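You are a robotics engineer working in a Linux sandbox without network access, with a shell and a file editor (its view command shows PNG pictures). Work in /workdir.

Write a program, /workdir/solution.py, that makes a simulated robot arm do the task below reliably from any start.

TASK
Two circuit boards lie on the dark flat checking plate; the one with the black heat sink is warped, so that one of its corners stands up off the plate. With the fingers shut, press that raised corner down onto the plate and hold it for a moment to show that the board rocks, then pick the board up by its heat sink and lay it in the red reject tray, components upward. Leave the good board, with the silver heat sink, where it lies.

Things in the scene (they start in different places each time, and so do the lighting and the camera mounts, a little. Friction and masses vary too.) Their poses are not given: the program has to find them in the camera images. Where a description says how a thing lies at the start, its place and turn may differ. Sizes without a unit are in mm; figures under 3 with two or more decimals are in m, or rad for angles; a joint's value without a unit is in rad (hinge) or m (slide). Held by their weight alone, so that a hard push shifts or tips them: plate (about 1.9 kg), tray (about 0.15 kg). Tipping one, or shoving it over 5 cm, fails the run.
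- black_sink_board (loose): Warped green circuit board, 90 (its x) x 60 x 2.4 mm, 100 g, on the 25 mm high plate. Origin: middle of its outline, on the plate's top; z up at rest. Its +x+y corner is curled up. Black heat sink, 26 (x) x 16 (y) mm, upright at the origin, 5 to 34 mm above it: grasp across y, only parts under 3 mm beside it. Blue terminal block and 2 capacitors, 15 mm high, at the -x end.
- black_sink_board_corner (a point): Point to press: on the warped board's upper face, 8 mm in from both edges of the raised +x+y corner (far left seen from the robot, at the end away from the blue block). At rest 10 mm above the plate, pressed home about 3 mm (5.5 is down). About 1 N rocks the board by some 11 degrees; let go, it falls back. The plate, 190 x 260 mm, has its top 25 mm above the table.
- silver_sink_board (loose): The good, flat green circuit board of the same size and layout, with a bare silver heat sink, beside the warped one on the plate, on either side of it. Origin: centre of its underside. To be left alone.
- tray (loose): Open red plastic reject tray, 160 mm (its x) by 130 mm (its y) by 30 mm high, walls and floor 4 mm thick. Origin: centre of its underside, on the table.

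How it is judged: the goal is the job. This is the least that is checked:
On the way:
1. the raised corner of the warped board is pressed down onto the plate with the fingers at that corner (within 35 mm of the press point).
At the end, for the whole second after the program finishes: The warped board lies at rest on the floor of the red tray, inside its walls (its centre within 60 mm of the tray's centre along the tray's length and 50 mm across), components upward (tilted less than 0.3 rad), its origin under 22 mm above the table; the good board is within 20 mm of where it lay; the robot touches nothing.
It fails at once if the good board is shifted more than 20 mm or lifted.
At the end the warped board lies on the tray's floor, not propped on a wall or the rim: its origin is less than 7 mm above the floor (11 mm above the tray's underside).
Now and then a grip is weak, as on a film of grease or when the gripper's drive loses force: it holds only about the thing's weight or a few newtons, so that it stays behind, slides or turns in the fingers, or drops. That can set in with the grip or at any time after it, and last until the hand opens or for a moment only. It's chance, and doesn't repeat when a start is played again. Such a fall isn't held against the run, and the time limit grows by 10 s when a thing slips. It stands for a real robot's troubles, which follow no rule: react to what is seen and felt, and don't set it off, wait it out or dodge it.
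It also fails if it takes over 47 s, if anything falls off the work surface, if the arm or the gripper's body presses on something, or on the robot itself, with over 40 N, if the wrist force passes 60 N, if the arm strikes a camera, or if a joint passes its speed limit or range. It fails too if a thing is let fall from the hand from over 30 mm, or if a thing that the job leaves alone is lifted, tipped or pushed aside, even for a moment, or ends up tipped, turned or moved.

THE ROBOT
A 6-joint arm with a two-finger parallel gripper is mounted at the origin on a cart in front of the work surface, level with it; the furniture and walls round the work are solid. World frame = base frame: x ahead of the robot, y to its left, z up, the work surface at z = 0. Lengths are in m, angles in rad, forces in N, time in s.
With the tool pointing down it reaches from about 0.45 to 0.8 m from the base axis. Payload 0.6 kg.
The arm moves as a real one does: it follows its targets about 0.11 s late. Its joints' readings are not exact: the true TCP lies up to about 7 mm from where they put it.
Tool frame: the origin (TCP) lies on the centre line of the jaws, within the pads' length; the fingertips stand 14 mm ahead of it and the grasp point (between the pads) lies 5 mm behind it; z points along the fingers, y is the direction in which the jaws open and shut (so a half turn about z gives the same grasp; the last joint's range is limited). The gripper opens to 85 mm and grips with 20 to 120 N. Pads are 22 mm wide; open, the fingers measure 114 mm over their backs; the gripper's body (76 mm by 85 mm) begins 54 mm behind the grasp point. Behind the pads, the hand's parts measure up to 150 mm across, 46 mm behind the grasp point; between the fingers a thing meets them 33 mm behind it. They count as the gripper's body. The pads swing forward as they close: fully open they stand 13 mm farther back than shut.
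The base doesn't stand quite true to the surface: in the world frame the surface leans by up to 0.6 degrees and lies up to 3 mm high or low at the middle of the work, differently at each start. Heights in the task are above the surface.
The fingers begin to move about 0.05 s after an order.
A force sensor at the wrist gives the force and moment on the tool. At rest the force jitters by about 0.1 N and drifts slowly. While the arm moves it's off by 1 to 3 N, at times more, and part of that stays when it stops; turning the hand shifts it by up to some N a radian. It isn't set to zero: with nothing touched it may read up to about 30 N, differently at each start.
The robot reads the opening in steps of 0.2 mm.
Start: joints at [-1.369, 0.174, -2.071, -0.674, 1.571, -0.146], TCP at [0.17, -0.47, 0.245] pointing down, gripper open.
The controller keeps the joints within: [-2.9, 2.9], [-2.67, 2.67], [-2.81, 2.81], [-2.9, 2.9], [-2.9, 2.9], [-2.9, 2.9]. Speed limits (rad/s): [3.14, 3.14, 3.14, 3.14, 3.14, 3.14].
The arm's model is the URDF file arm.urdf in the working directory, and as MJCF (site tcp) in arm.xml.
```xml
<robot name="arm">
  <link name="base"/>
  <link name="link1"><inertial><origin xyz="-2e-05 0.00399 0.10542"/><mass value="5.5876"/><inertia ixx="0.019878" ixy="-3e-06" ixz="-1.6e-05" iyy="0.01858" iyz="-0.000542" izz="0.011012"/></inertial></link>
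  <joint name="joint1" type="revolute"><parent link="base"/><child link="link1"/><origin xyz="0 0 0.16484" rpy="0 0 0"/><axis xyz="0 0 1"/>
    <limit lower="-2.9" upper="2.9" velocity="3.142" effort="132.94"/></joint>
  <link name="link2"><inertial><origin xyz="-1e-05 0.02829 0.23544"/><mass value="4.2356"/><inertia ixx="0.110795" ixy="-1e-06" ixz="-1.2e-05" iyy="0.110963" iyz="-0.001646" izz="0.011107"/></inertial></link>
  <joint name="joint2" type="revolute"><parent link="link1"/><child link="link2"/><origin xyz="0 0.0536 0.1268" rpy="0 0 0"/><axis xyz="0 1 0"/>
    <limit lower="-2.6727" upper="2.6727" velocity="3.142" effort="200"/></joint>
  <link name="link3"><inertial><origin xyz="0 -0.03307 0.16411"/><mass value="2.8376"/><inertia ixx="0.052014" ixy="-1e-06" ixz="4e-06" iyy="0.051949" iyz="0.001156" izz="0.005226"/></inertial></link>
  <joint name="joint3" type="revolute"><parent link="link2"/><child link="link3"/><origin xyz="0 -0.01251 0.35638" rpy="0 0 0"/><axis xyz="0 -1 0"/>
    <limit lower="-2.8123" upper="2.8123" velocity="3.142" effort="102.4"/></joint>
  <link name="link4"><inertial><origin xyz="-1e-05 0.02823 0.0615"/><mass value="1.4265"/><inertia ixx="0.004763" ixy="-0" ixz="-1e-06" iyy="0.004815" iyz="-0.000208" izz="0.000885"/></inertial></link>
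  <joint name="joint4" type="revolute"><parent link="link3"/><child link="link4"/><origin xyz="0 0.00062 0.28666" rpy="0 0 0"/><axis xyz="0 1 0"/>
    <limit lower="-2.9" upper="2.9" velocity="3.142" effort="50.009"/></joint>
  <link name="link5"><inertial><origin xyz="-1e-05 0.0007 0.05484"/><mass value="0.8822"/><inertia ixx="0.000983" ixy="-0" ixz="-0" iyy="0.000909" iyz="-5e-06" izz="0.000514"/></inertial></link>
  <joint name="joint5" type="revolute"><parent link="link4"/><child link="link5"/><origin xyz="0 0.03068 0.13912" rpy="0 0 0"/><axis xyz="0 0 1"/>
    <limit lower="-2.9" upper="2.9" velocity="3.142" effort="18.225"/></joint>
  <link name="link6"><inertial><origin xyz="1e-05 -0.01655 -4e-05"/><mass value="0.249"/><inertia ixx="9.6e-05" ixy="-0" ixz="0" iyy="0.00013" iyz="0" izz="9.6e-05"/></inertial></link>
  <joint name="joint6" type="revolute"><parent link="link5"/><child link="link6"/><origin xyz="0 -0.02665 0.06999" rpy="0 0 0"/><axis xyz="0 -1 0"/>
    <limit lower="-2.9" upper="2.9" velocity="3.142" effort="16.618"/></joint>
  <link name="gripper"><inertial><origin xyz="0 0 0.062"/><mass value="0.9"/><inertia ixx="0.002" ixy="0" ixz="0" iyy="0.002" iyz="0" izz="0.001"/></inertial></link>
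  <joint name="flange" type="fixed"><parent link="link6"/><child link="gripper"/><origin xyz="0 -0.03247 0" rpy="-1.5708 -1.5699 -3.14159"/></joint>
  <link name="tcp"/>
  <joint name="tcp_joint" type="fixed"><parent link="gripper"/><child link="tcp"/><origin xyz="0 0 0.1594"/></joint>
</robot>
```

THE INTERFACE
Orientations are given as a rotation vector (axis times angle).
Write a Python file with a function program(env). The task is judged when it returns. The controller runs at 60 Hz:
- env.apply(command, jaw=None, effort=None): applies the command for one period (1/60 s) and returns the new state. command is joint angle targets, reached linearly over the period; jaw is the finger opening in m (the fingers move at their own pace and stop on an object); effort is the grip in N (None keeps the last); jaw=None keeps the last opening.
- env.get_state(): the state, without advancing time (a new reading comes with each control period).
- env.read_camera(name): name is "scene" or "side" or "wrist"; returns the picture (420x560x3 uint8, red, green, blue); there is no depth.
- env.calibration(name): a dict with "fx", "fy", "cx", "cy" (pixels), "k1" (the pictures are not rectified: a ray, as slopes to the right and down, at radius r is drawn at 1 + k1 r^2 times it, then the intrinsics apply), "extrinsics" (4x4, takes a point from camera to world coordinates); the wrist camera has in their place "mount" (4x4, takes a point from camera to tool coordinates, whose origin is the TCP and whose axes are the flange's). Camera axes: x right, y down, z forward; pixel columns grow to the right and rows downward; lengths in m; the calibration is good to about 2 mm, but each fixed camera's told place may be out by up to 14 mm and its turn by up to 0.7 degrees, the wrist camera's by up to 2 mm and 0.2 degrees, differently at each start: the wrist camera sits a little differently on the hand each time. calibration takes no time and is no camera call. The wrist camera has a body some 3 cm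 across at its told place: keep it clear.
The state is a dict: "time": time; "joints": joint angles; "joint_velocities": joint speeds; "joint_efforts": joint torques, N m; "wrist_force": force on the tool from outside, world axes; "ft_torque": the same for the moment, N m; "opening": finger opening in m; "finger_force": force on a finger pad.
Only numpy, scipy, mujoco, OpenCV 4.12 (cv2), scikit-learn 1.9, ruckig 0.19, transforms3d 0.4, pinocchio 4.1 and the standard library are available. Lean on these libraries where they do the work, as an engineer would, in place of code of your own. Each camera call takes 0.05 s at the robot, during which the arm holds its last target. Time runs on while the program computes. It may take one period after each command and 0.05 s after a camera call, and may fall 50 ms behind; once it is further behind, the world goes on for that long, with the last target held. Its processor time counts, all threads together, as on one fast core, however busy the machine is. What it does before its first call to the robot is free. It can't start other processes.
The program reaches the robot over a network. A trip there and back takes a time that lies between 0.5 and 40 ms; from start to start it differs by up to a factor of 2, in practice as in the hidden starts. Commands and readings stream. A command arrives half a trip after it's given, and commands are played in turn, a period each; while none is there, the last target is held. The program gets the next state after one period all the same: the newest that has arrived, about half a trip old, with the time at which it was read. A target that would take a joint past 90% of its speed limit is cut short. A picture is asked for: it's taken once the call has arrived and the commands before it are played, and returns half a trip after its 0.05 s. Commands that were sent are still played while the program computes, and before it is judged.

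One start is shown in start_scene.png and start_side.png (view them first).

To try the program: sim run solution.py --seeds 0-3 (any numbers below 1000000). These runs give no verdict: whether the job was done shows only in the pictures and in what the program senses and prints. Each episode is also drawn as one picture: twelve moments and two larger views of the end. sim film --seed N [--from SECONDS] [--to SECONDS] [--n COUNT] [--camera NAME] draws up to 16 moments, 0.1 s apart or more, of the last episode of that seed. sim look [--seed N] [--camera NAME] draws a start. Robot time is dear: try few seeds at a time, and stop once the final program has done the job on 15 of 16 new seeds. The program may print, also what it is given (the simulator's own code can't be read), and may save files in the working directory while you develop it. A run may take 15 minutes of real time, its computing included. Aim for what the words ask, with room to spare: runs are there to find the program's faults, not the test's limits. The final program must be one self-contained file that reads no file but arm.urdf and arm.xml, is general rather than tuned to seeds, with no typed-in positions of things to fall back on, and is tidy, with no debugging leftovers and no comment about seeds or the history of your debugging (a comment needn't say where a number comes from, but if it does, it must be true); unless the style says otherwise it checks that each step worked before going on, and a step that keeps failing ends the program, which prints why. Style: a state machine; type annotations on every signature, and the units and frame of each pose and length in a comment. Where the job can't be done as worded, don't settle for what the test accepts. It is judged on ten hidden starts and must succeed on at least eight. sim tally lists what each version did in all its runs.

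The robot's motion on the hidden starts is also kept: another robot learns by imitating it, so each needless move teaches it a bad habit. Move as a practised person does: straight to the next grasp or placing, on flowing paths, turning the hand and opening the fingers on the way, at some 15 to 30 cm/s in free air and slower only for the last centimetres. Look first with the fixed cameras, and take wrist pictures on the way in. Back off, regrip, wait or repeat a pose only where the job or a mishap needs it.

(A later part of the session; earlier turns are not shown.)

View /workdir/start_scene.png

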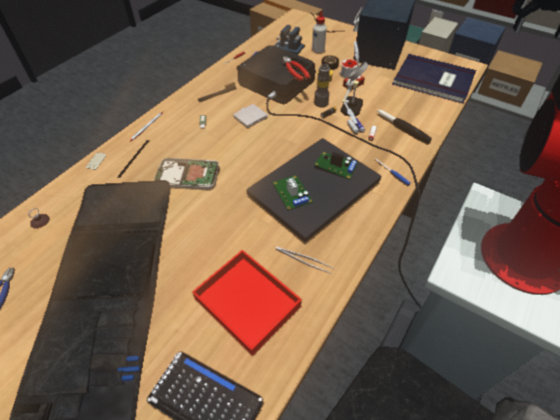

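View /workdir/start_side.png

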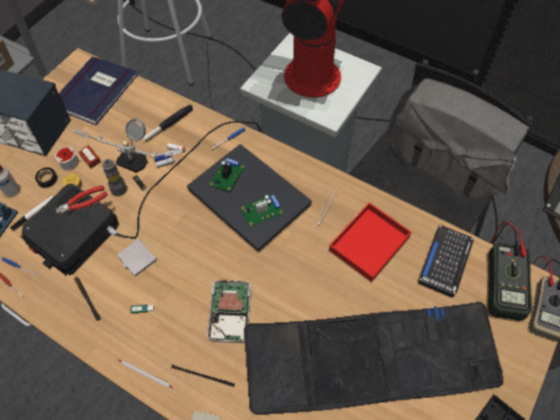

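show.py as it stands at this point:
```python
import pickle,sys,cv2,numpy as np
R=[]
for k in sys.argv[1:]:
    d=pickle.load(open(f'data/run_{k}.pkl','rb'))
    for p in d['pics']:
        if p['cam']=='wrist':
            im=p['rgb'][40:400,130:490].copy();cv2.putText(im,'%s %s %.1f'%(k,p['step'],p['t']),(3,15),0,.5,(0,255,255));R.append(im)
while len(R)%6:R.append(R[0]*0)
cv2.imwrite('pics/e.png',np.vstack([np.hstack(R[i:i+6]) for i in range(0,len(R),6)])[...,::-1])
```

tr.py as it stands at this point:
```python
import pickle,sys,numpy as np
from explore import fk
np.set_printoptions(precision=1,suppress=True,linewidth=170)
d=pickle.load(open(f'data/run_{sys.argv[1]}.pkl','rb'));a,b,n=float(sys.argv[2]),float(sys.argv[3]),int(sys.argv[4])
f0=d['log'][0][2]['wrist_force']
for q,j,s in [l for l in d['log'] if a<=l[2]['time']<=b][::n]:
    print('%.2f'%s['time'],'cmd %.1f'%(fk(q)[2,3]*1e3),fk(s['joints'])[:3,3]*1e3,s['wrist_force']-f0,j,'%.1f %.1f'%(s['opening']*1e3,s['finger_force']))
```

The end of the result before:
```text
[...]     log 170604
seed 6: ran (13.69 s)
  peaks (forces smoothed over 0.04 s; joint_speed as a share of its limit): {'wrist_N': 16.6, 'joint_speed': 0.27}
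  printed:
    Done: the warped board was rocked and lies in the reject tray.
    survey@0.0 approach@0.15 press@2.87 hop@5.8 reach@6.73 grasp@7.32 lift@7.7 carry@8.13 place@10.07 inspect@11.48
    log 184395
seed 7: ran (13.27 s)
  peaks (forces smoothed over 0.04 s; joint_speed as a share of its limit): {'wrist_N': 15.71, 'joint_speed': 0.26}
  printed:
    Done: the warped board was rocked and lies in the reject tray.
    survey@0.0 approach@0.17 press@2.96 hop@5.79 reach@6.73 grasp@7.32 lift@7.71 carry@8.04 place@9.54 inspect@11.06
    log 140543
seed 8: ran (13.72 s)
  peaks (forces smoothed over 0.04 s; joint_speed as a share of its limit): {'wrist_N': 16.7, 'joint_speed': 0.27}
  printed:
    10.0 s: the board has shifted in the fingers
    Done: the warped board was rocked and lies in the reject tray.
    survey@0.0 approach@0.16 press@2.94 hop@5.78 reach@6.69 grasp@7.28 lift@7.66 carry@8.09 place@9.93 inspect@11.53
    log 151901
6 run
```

```bash
cd /workdir; python show.py 157936 151901 174459; python tr.py 157936 7 9 2;echo; python tr.py 151901 7.5 11.6 5; echo; python tr.py 174459 4.1 6.2 4; ls pics | grep film
```

View /workdir/pics/e.png

```bash
cd /workdir; sim film --seed 4 --from 3.6 --to 6.6 --n 12 --camera scene
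```

```text
7.00 cmd 49.3 [497.1 -35.9  49.8] [ 0.2 -0.2 -0. ] 0.0 26.9 0.0
7.03 cmd 49.3 [497.1 -35.9  49.8] [-0.2 -0.2 -0.4] 0.0 22.0 0.0
7.07 cmd 49.3 [497.1 -35.7  49.7] [-0.   2.1  0.9] 0.0 17.0 0.5
7.17 cmd 49.3 [497.2 -35.8  50. ] [-1.5  0.4  1.1] 0.0 15.4 34.6
7.21 cmd 49.5 [497.2 -35.8  49.9] [-1.7  1.   3.1] 0.0 15.4 35.0
7.24 cmd 49.9 [497.2 -35.8  49.9] [-1.2  0.8  1.9] 0.0 15.4 34.8
7.28 cmd 50.9 [497.2 -35.9  50. ] [-1.8  0.6  2.5] 0.0 15.4 34.8
7.31 cmd 52.7 [497.2 -35.9  50. ] [-1.5  0.3  2.2] 0.0 15.4 34.8
7.34 cmd 55.5 [497.2 -35.9  49.9] [0.1 0.1 0.8] 0.0 15.8 13.1
7.38 cmd 59.2 [496.9 -35.9  50.1] [ 0.3 -0.2 -0.8] 0.0 15.8 7.2
7.41 cmd 63.6 [496.4 -36.   50.8] [-0.1 -0.4 -2. ] 0.0 15.8 6.0
7.44 cmd 68.6 [496.  -35.9  52.5] [-0.2 -0.3 -2.1] 0.0 15.8 5.6
7.47 cmd 74.0 [496.  -35.9  55.3] [ 0.3  0.  -1.7] 0.0 15.8 5.1
7.51 cmd 79.4 [496.1 -35.9  59.2] [ 0.4 -0.3 -1.8] 0.0 15.8 4.5
7.54 cmd 84.7 [496.4 -35.9  63.9] [ 0.5 -0.1 -1.1] 0.0 15.8 3.8
7.58 cmd 89.6 [496.6 -35.8  68.9] [-0.1  0.5 -1. ] 0.0 15.8 2.8
7.61 cmd 94.0 [496.8 -35.9  74.3] [-0.5  0.6 -0.1] 0.0 15.2 0.0
7.64 cmd 97.3 [496.9 -36.   79.8] [-0.2 -0.1  0. ] 0.0 9.8 0.0
7.67 cmd 99.4 [496.9 -36.1  85.1] [-0.3 -0.7  0.4] 0.0 4.5 0.0
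7.71 cmd 100.3 [496.9 -36.   90. ] [-0.4 -0.2  0.4] 0.0 0.6 0.0
7.83 cmd 100.3 [497.7 -36.2 100.5] [-0.  -0.5  1.3] 0.0 0.0 0.0
7.86 cmd 100.3 [497.5 -36.1 100.9] [-0.1 -0.1  0.7] 0.0 0.0 0.0
7.89 cmd 100.2 [496.9 -36.  100.5] [-0.3 -0.   0.2] 0.0 0.0 0.0
7.92 cmd 100.2 [496.3 -35.9 100. ] [-0.5 -0.4 -0.3] 0.0 0.0 0.0
7.96 cmd 100.2 [496.1 -35.9  99.7] [-0.3 -0.2 -0.7] 0.0 0.0 0.0
7.99 cmd 100.2 [496.3 -35.9  99.9] [-0.2  0.  -0.2] 0.0 0.0 0.0
8.03 cmd 100.5 [496.5 -35.9 100.1] [0.1 0.1 0.5] 0.0 0.0 0.0
8.06 cmd 101.2 [496.5 -36.  100.1] [ 0.2 -0.2  0. ] 0.0 0.0 0.0
8.09 cmd 102.6 [496.4 -36.  100. ] [-0.  -0.1 -0.1] 0.0 0.0 0.0
8.12 cmd 104.8 [496.3 -35.9  99.9] [ 0.2 -0.3 -0.1] 0.0 0.0 0.0
8.16 cmd 108.1 [496.  -35.9  99.9] [ 0.  -0.1 -0.9] 0.0 0.0 0.0
8.19 cmd 112.3 [495.6 -35.9 100.4] [-0.3 -0.7 -1.1] 0.0 0.0 0.0
8.22 cmd 117.2 [495.3 -35.8 101.7] [-0.4 -0.  -1.4] 0.0 0.0 0.0
8.26 cmd 122.7 [495.2 -35.7 104.1] [-1.2  0.7 -1.1] 0.0 0.0 0.0
8.29 cmd 128.5 [495.2 -35.8 107.5] [-0.6  0.3 -0.5] 0.0 0.0 0.0
8.32 cmd 134.4 [495.4 -35.8 111.9] [ 0.  -0.3 -0.7] 0.044 0.0 0.0
8.36 cmd 140.1 [495.6 -35.8 116.9] [ 0.3 -0.1 -0.5] 0.044 0.0 0.0
8.39 cmd 145.5 [495.8 -35.8 122.5] [-0.7 -1.   0.4] 0.044 0.6 0.0
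8.43 cmd 150.3 [496.  -35.9 128.3] [ 0.  -1.  -0.1] 0.044 4.7 0.0
8.46 cmd 154.3 [496.1 -35.9 134.3] [ 0.1 -0.1  0.2] 0.044 9.6 0.0
8.49 cmd 157.3 [496.1 -35.9 140.2] [ 0.5 -0.4 -0.1] 0.044 14.6 0.0
8.53 cmd 159.3 [495.8 -35.9 145.7] [ 1.1 -0.1  0.3] 0.044 19.5 0.0
8.56 cmd 160.5 [494.8 -36.1 150.7] [1.2 0.1 0.3] 0.044 24.6 0.0
8.59 cmd 161.1 [493.5 -36.4 155. ] [0.8 0.1 0.8] 0.044 29.4 0.0
8.62 cmd 161.3 [491.6 -36.8 158.4] [0.8 0.1 1.2] 0.044 34.5 0.0
8.66 cmd 161.3 [489.  -37.1 160.7] [0.3 0.4 1.2] 0.044 39.6 0.0
8.69 cmd 161.3 [485.9 -37.4 161.9] [0.3 0.4 1. ] 0.044 43.3 0.0
8.72 cmd 161.3 [482.4 -37.6 162.1] [0.4 0.  0.1] 0.044 43.9 0.0
8.76 cmd 161.3 [478.8 -37.8 161.7] [-0.5  0.2 -0.1] 0.044 44.1 0.0
8.79 cmd 161.3 [475.8 -38.  161.1] [-0.8  0.1 -0.4] 0.044 44.1 0.0
8.82 cmd 161.3 [473.6 -38.1 160.7] [-1.5  0.  -0.7] 0.044 44.1 0.0
8.94 cmd 161.3 [471.9 -38.6 161. ] [-0.   0.  -0.1] 0.044 44.1 0.0
8.97 cmd 161.1 [471.9 -38.7 161.1] [-0.1 -0.1  0.1] 0.044 44.1 0.0

7.51 cmd 52.0 [483.2 103.1  52.4] [ 0.9 -0.1  0.2] 0.0 23.2 0.0
7.67 cmd 52.0 [483.2 103.1  52.5] [-0.2  0.3  2. ] 0.0 15.4 35.0
7.76 cmd 53.0 [483.3 103.1  52.5] [-0.3 -0.1  3. ] 0.0 15.4 35.2
7.84 cmd 58.1 [483.3 103.1  52.5] [0.  0.3 1.7] 0.0 15.4 35.1
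7.92 cmd 68.7 [482.2 102.9  53.6] [ 0.7 -0.8 -2.2] 0.0 15.4 34.5
8.01 cmd 82.0 [481.9 102.9  60.6] [ 0.5  0.3 -1.3] 0.0 15.4 33.7
8.09 cmd 94.6 [482.5 102.9  72.7] [ 1.   0.5 -1.5] 0.0 15.4 32.5
8.18 cmd 102.9 [482.5 102.9  86. ] [-0.2 -0.5 -0.6] 0.0 15.4 31.9
8.26 cmd 105.7 [482.8 103.   97.6] [ 0.8 -0.4 -0.8] 0.0 15.4 31.9
8.34 cmd 106.0 [483.2 104.3 104.4] [ 1.6 -1.1 -0. ] 0.0 15.4 31.9
8.43 cmd 106.0 [481.9 110.5 105.7] [ 1.  -0.6 -1.1] 0.0 15.4 31.9
8.51 cmd 106.0 [479.9 122.8 105.4] [ 0.2 -0.8 -1.3] 0.0 15.4 31.9
8.59 cmd 106.0 [478.2 140.8 105.8] [ 1.  -0.5 -0.6] 0.0 15.4 31.9
8.68 cmd 106.0 [475.5 162.2 105.6] [ 1.4  0.4 -1.5] 0.0 15.4 31.9
8.76 cmd 106.0 [472.9 184.5 105.5] [ 0.4  1.2 -1. ] 0.0 15.4 31.9
8.84 cmd 106.0 [470.2 206.9 105.4] [ 1.3 -0.  -2.6] 0.0 15.4 31.9
8.93 cmd 106.0 [467.5 229.2 105.3] [ 1.9  0.3 -2.3] 0.0 15.4 31.9
9.01 cmd 106.0 [464.9 251.5 105.2] [ 1.3 -0.3 -0.9] 0.0 15.4 31.9
9.09 cmd 106.0 [462.2 273.7 105. ] [ 0.5 -0.4  0.3] 0.0 15.4 31.9
9.18 cmd 106.0 [459.5 296.  104.8] [ 0.3 -0.8 -1.3] 0.0 15.4 31.9
9.26 cmd 106.0 [456.9 318.2 104.7] [ 0.4  1.3 -1.2] 0.0 15.4 31.8
9.34 cmd 106.0 [454.2 340.5 104.5] [ 1.1 -0.  -1.3] 0.0 15.4 31.8
9.43 cmd 106.0 [451.5 362.7 104.2] [ 0.9 -0.1 -2.5] 0.0 15.4 31.8
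9.51 cmd 105.4 [448.9 384.5 104. ] [-0.1  1.7 -0.7] 0.0 15.4 31.8
9.59 cmd 101.3 [446.5 403.3 103.9] [ 0.8  1.7 -0. ] 0.0 15.4 31.8
9.68 cmd 92.2 [445.1 417.1 102.6] [ 0.2  0.3 -0. ] 0.0 15.4 31.8
9.76 cmd 80.7 [444.6 424.4  97.1] [1.1 1.3 0.4] 0.0 15.4 31.8
9.84 cmd 70.3 [444.4 426.1  86.5] [ 1.7  0.7 -0.5] 0.0 15.4 31.8
9.93 cmd 64.4 [444.  425.7  74.4] [ 1.1  0.3 -1.4] 0.0 15.4 31.8
10.10 cmd 62.4 [443.8 425.5  61.9] [ 0.4 -0.2 -1.9] 0.0 15.4 31.8
10.18 cmd 60.4 [445.9 427.2  63.8] [ 0.7  0.1 -0.3] 0.0 15.4 31.8
10.27 cmd 58.3 [446.2 427.3  62.6] [ 1.1  0.4 -0.6] 0.0 15.4 31.8
10.35 cmd 56.3 [445.7 427.   59.9] [ 1.3  0.  -1.2] 0.0 15.4 31.8
10.43 cmd 54.2 [445.8 426.9  57.8] [ 1.   0.2 -0.6] 0.0 15.4 31.8
10.52 cmd 52.1 [445.7 426.9  55.5] [ 0.8  0.  -0.8] 0.0 15.4 31.8
10.60 cmd 50.0 [445.7 426.9  53.4] [ 1.2  0.1 -0.7] 0.0 15.4 31.8
10.68 cmd 47.9 [445.7 426.9  51.3] [ 0.8  0.3 -0.6] 0.0 15.4 31.8
10.77 cmd 45.8 [445.8 426.9  49.2] [ 1.  -0.3 -1.3] 0.0 15.4 31.8
10.85 cmd 43.8 [445.8 426.9  47.2] [ 0.6 -0.  -1. ] 0.0 15.4 31.8
10.93 cmd 41.7 [445.8 426.9  45.1] [ 0.3  0.2 -1.1] 0.0 15.4 31.8
11.02 cmd 39.6 [445.8 426.9  43. ] [ 1.1  0.5 -0.9] 0.0 15.4 31.8
11.10 cmd 37.5 [446.1 427.   41.2] [ 1.2 -0.2  0. ] 0.0 15.4 31.9
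11.18 cmd 35.4 [446.3 427.2  39.5] [1.  0.  0.5] 0.0 15.4 31.6
11.27 cmd 33.3 [446.  427.1  37.1] [1.5 0.8 0.3] 0.0 15.4 31.3
11.35 cmd 31.3 [446.1 427.   35. ] [ 0.3 -1.1  3. ] 0.0 15.4 32.0
11.43 cmd 34.8 [446.7 427.3  33.8] [ 0.6 -0.6  3.8] 0.044 15.4 33.4
11.52 cmd 34.8 [445.2 426.6  32.3] [ 0.4 -0.4 -1.1] 0.044 23.6 0.0
11.60 cmd 35.1 [446.  427.3  34.3] [1.2 0.3 0.7] 0.044 36.1 0.0

4.11 cmd 51.1 [532.6   8.7  53.1] [0.6 0.1 0.1] 0.0 0.0 0.1
4.17 cmd 50.1 [532.5   8.7  52.1] [ 0.6 -0.1  0.4] 0.0 0.0 0.1
4.24 cmd 49.2 [532.5   8.7  51.1] [ 0.8 -0.2  0. ] 0.0 0.0 0.1
4.31 cmd 48.3 [532.4   8.7  50.1] [0.5 0.  0.2] 0.0 0.0 0.1
4.38 cmd 47.3 [532.4   8.7  49.2] [0.8 0.4 0.5] 0.0 0.0 0.2
4.44 cmd 46.4 [532.4   8.7  48.2] [0.8 0.3 0.4] 0.0 0.0 0.2
4.51 cmd 45.5 [532.6   8.7  47.7] [-2.9  0.8  6.3] 0.0 -0.0 3.2
4.58 cmd 47.2 [532.7   8.8  47.5] [-9.4  1.2 15.7] 0.0 0.0 7.6
4.64 cmd 47.2 [532.7   8.8  47.5] [-8.6  0.9 13.2] 0.0 0.0 6.5
4.71 cmd 47.2 [532.7   8.8  47.6] [-6.9  1.  11. ] 0.0 0.0 5.4
4.78 cmd 47.2 [532.6   8.8  47.6] [-6.5  0.8 10.4] 0.0 0.0 5.2
4.84 cmd 47.2 [532.6   8.8  47.6] [-6.9  1.  10.6] 0.0 0.0 5.3
4.91 cmd 47.2 [532.6   8.8  47.6] [-6.5  0.7 10.4] 0.0 0.0 5.3
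4.97 cmd 47.2 [532.6   8.8  47.6] [-6.6  0.8 10.5] 0.0 0.0 5.3
5.04 cmd 47.2 [532.6   8.8  47.6] [-6.7  0.9 10.5] 0.0 0.0 5.3
5.11 cmd 47.2 [532.6   8.8  47.6] [-6.9  1.  10.7] 0.0 0.0 5.3
5.17 cmd 47.2 [532.6   8.8  47.6] [-6.5  1.  10.8] 0.0 0.0 5.3
5.24 cmd 47.2 [532.6   8.8  47.6] [-6.6  1.  10.4] 0.0 0.0 5.3
5.31 cmd 47.2 [532.6   8.8  47.6] [-6.5  0.8 10.6] 0.0 0.0 5.3
5.38 cmd 47.5 [532.6   8.8  47.6] [-6.7  1.1 10.7] 0.0 0.0 5.3
5.44 cmd 49.5 [532.6   8.8  47.6] [-6.4  0.9 10.3] 0.0 0.0 5.1
5.51 cmd 55.0 [532.5   8.8  47.8] [-1.2  0.7  3.6] 0.0 -0.0 1.8
5.58 cmd 63.4 [531.9   8.7  49.2] [ 0.9  0.  -1.1] 0.0 0.0 0.1
5.64 cmd 73.1 [531.5   8.7  54.6] [ 0.6  0.8 -0.7] 0.044 0.0 0.1
5.71 cmd 82.3 [532.1   8.7  63.5] [0.9 0.1 0.5] 0.044 0.6 0.0
5.78 cmd 89.1 [532.6   8.7  73.5] [ 0.3 -0.5  0.9] 0.044 9.6 0.0
5.84 cmd 92.4 [532.3   8.7  82.9] [0.6 0.3 0.6] 0.044 19.5 0.0
5.91 cmd 93.2 [529.8   8.1  90.2] [0.9 0.2 0.8] 0.044 29.4 0.0
5.97 cmd 93.2 [523.4   6.6  93.4] [ 1.9 -0.3  0.6] 0.044 39.6 0.0
6.04 cmd 93.2 [514.4   4.7  93.5] [ 1.   0.1 -0.4] 0.044 43.9 0.0
6.11 cmd 93.2 [505.4   2.6  93.3] [-0.   0.2 -0.3] 0.044 44.1 0.0
film_30_0.png
film_30_1.png
film_30_2.png
film_30_3.png
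film_33_0.png
film_33_1.png
film_33_2.png
film_39_3.png
film_39_4.png
film_39_5.png
film_39_6.png
film_39_7.png
film_39_8.png
```

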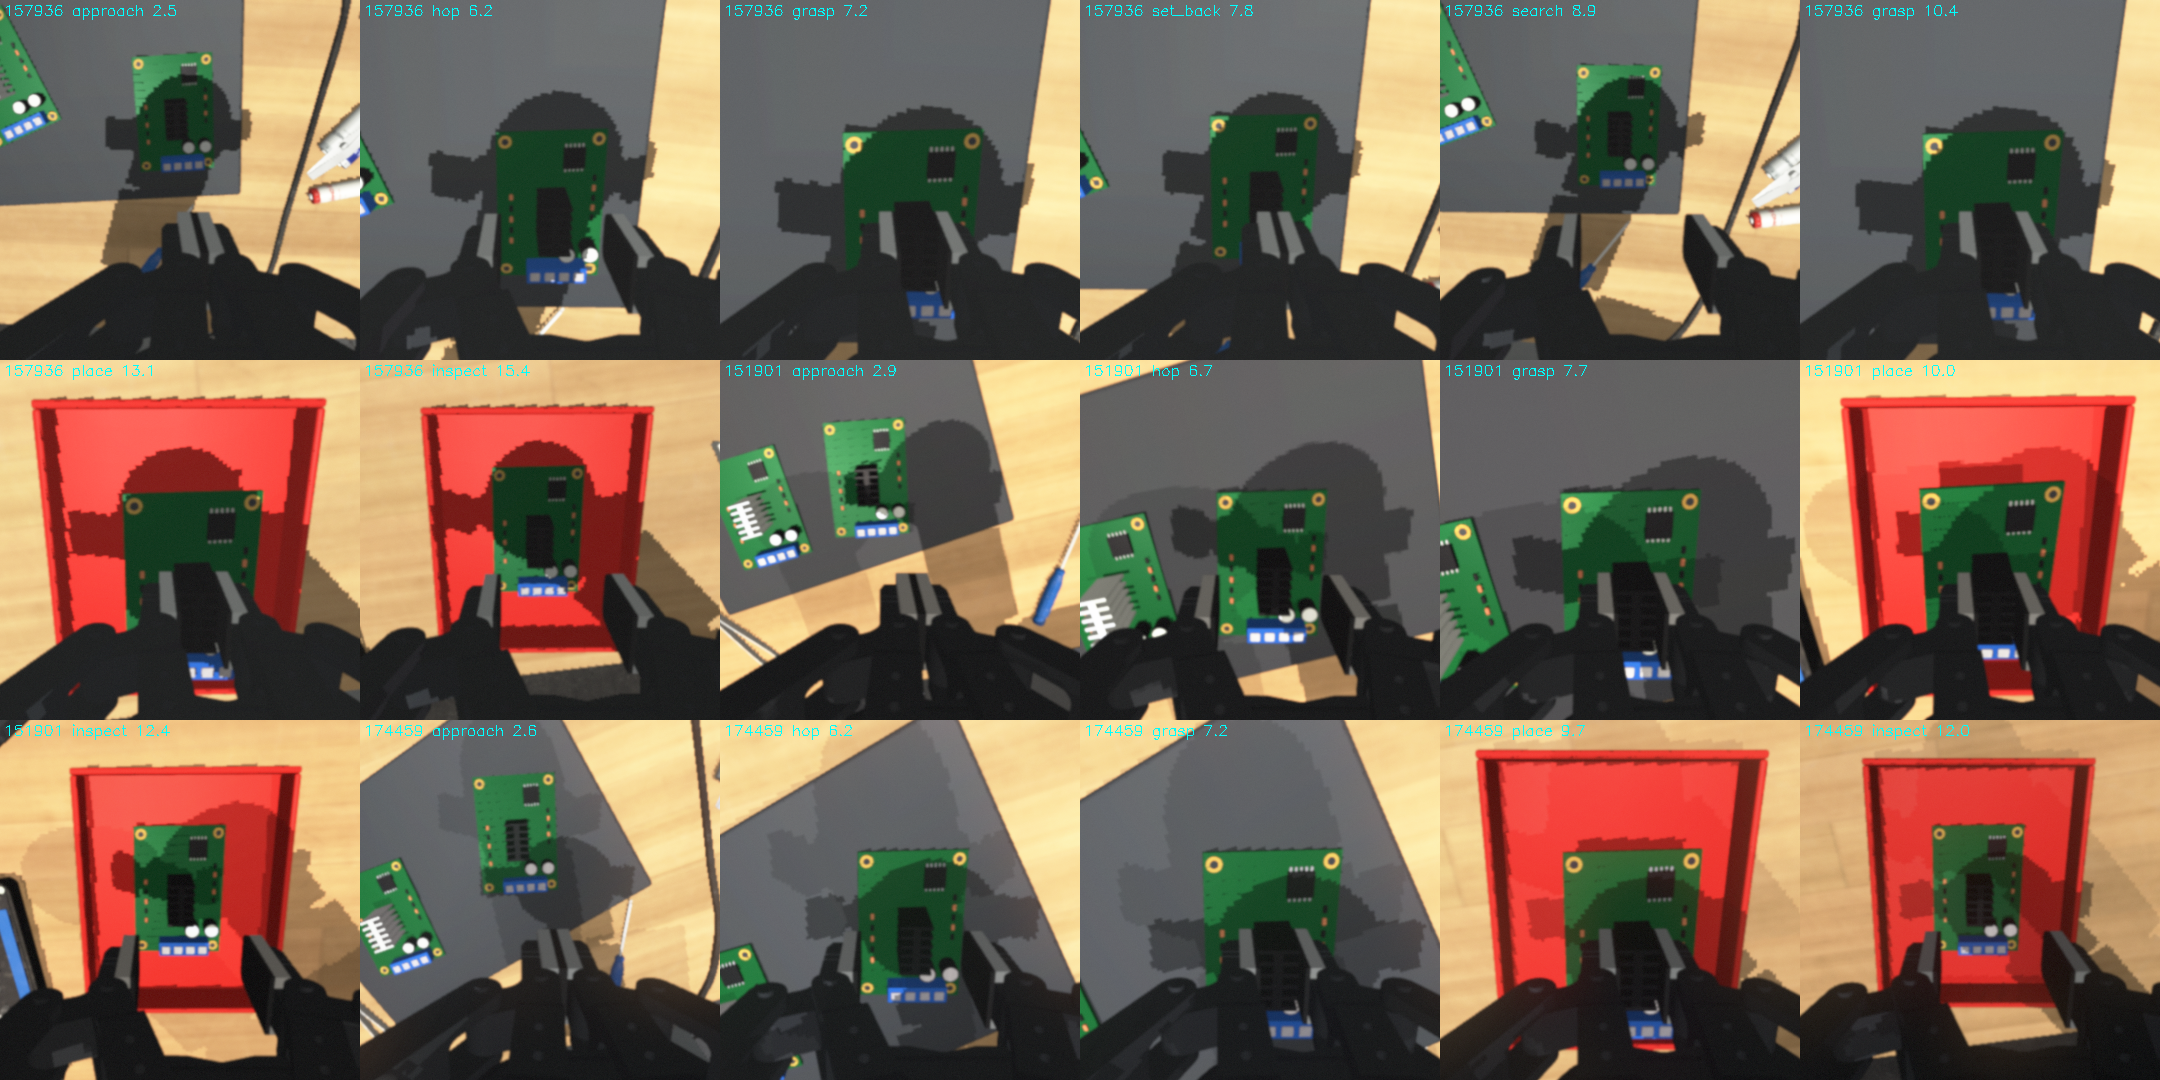

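```text
picture: /workdir/pics/part_0_4.png
```

View /workdir/pics/part_0_4.png

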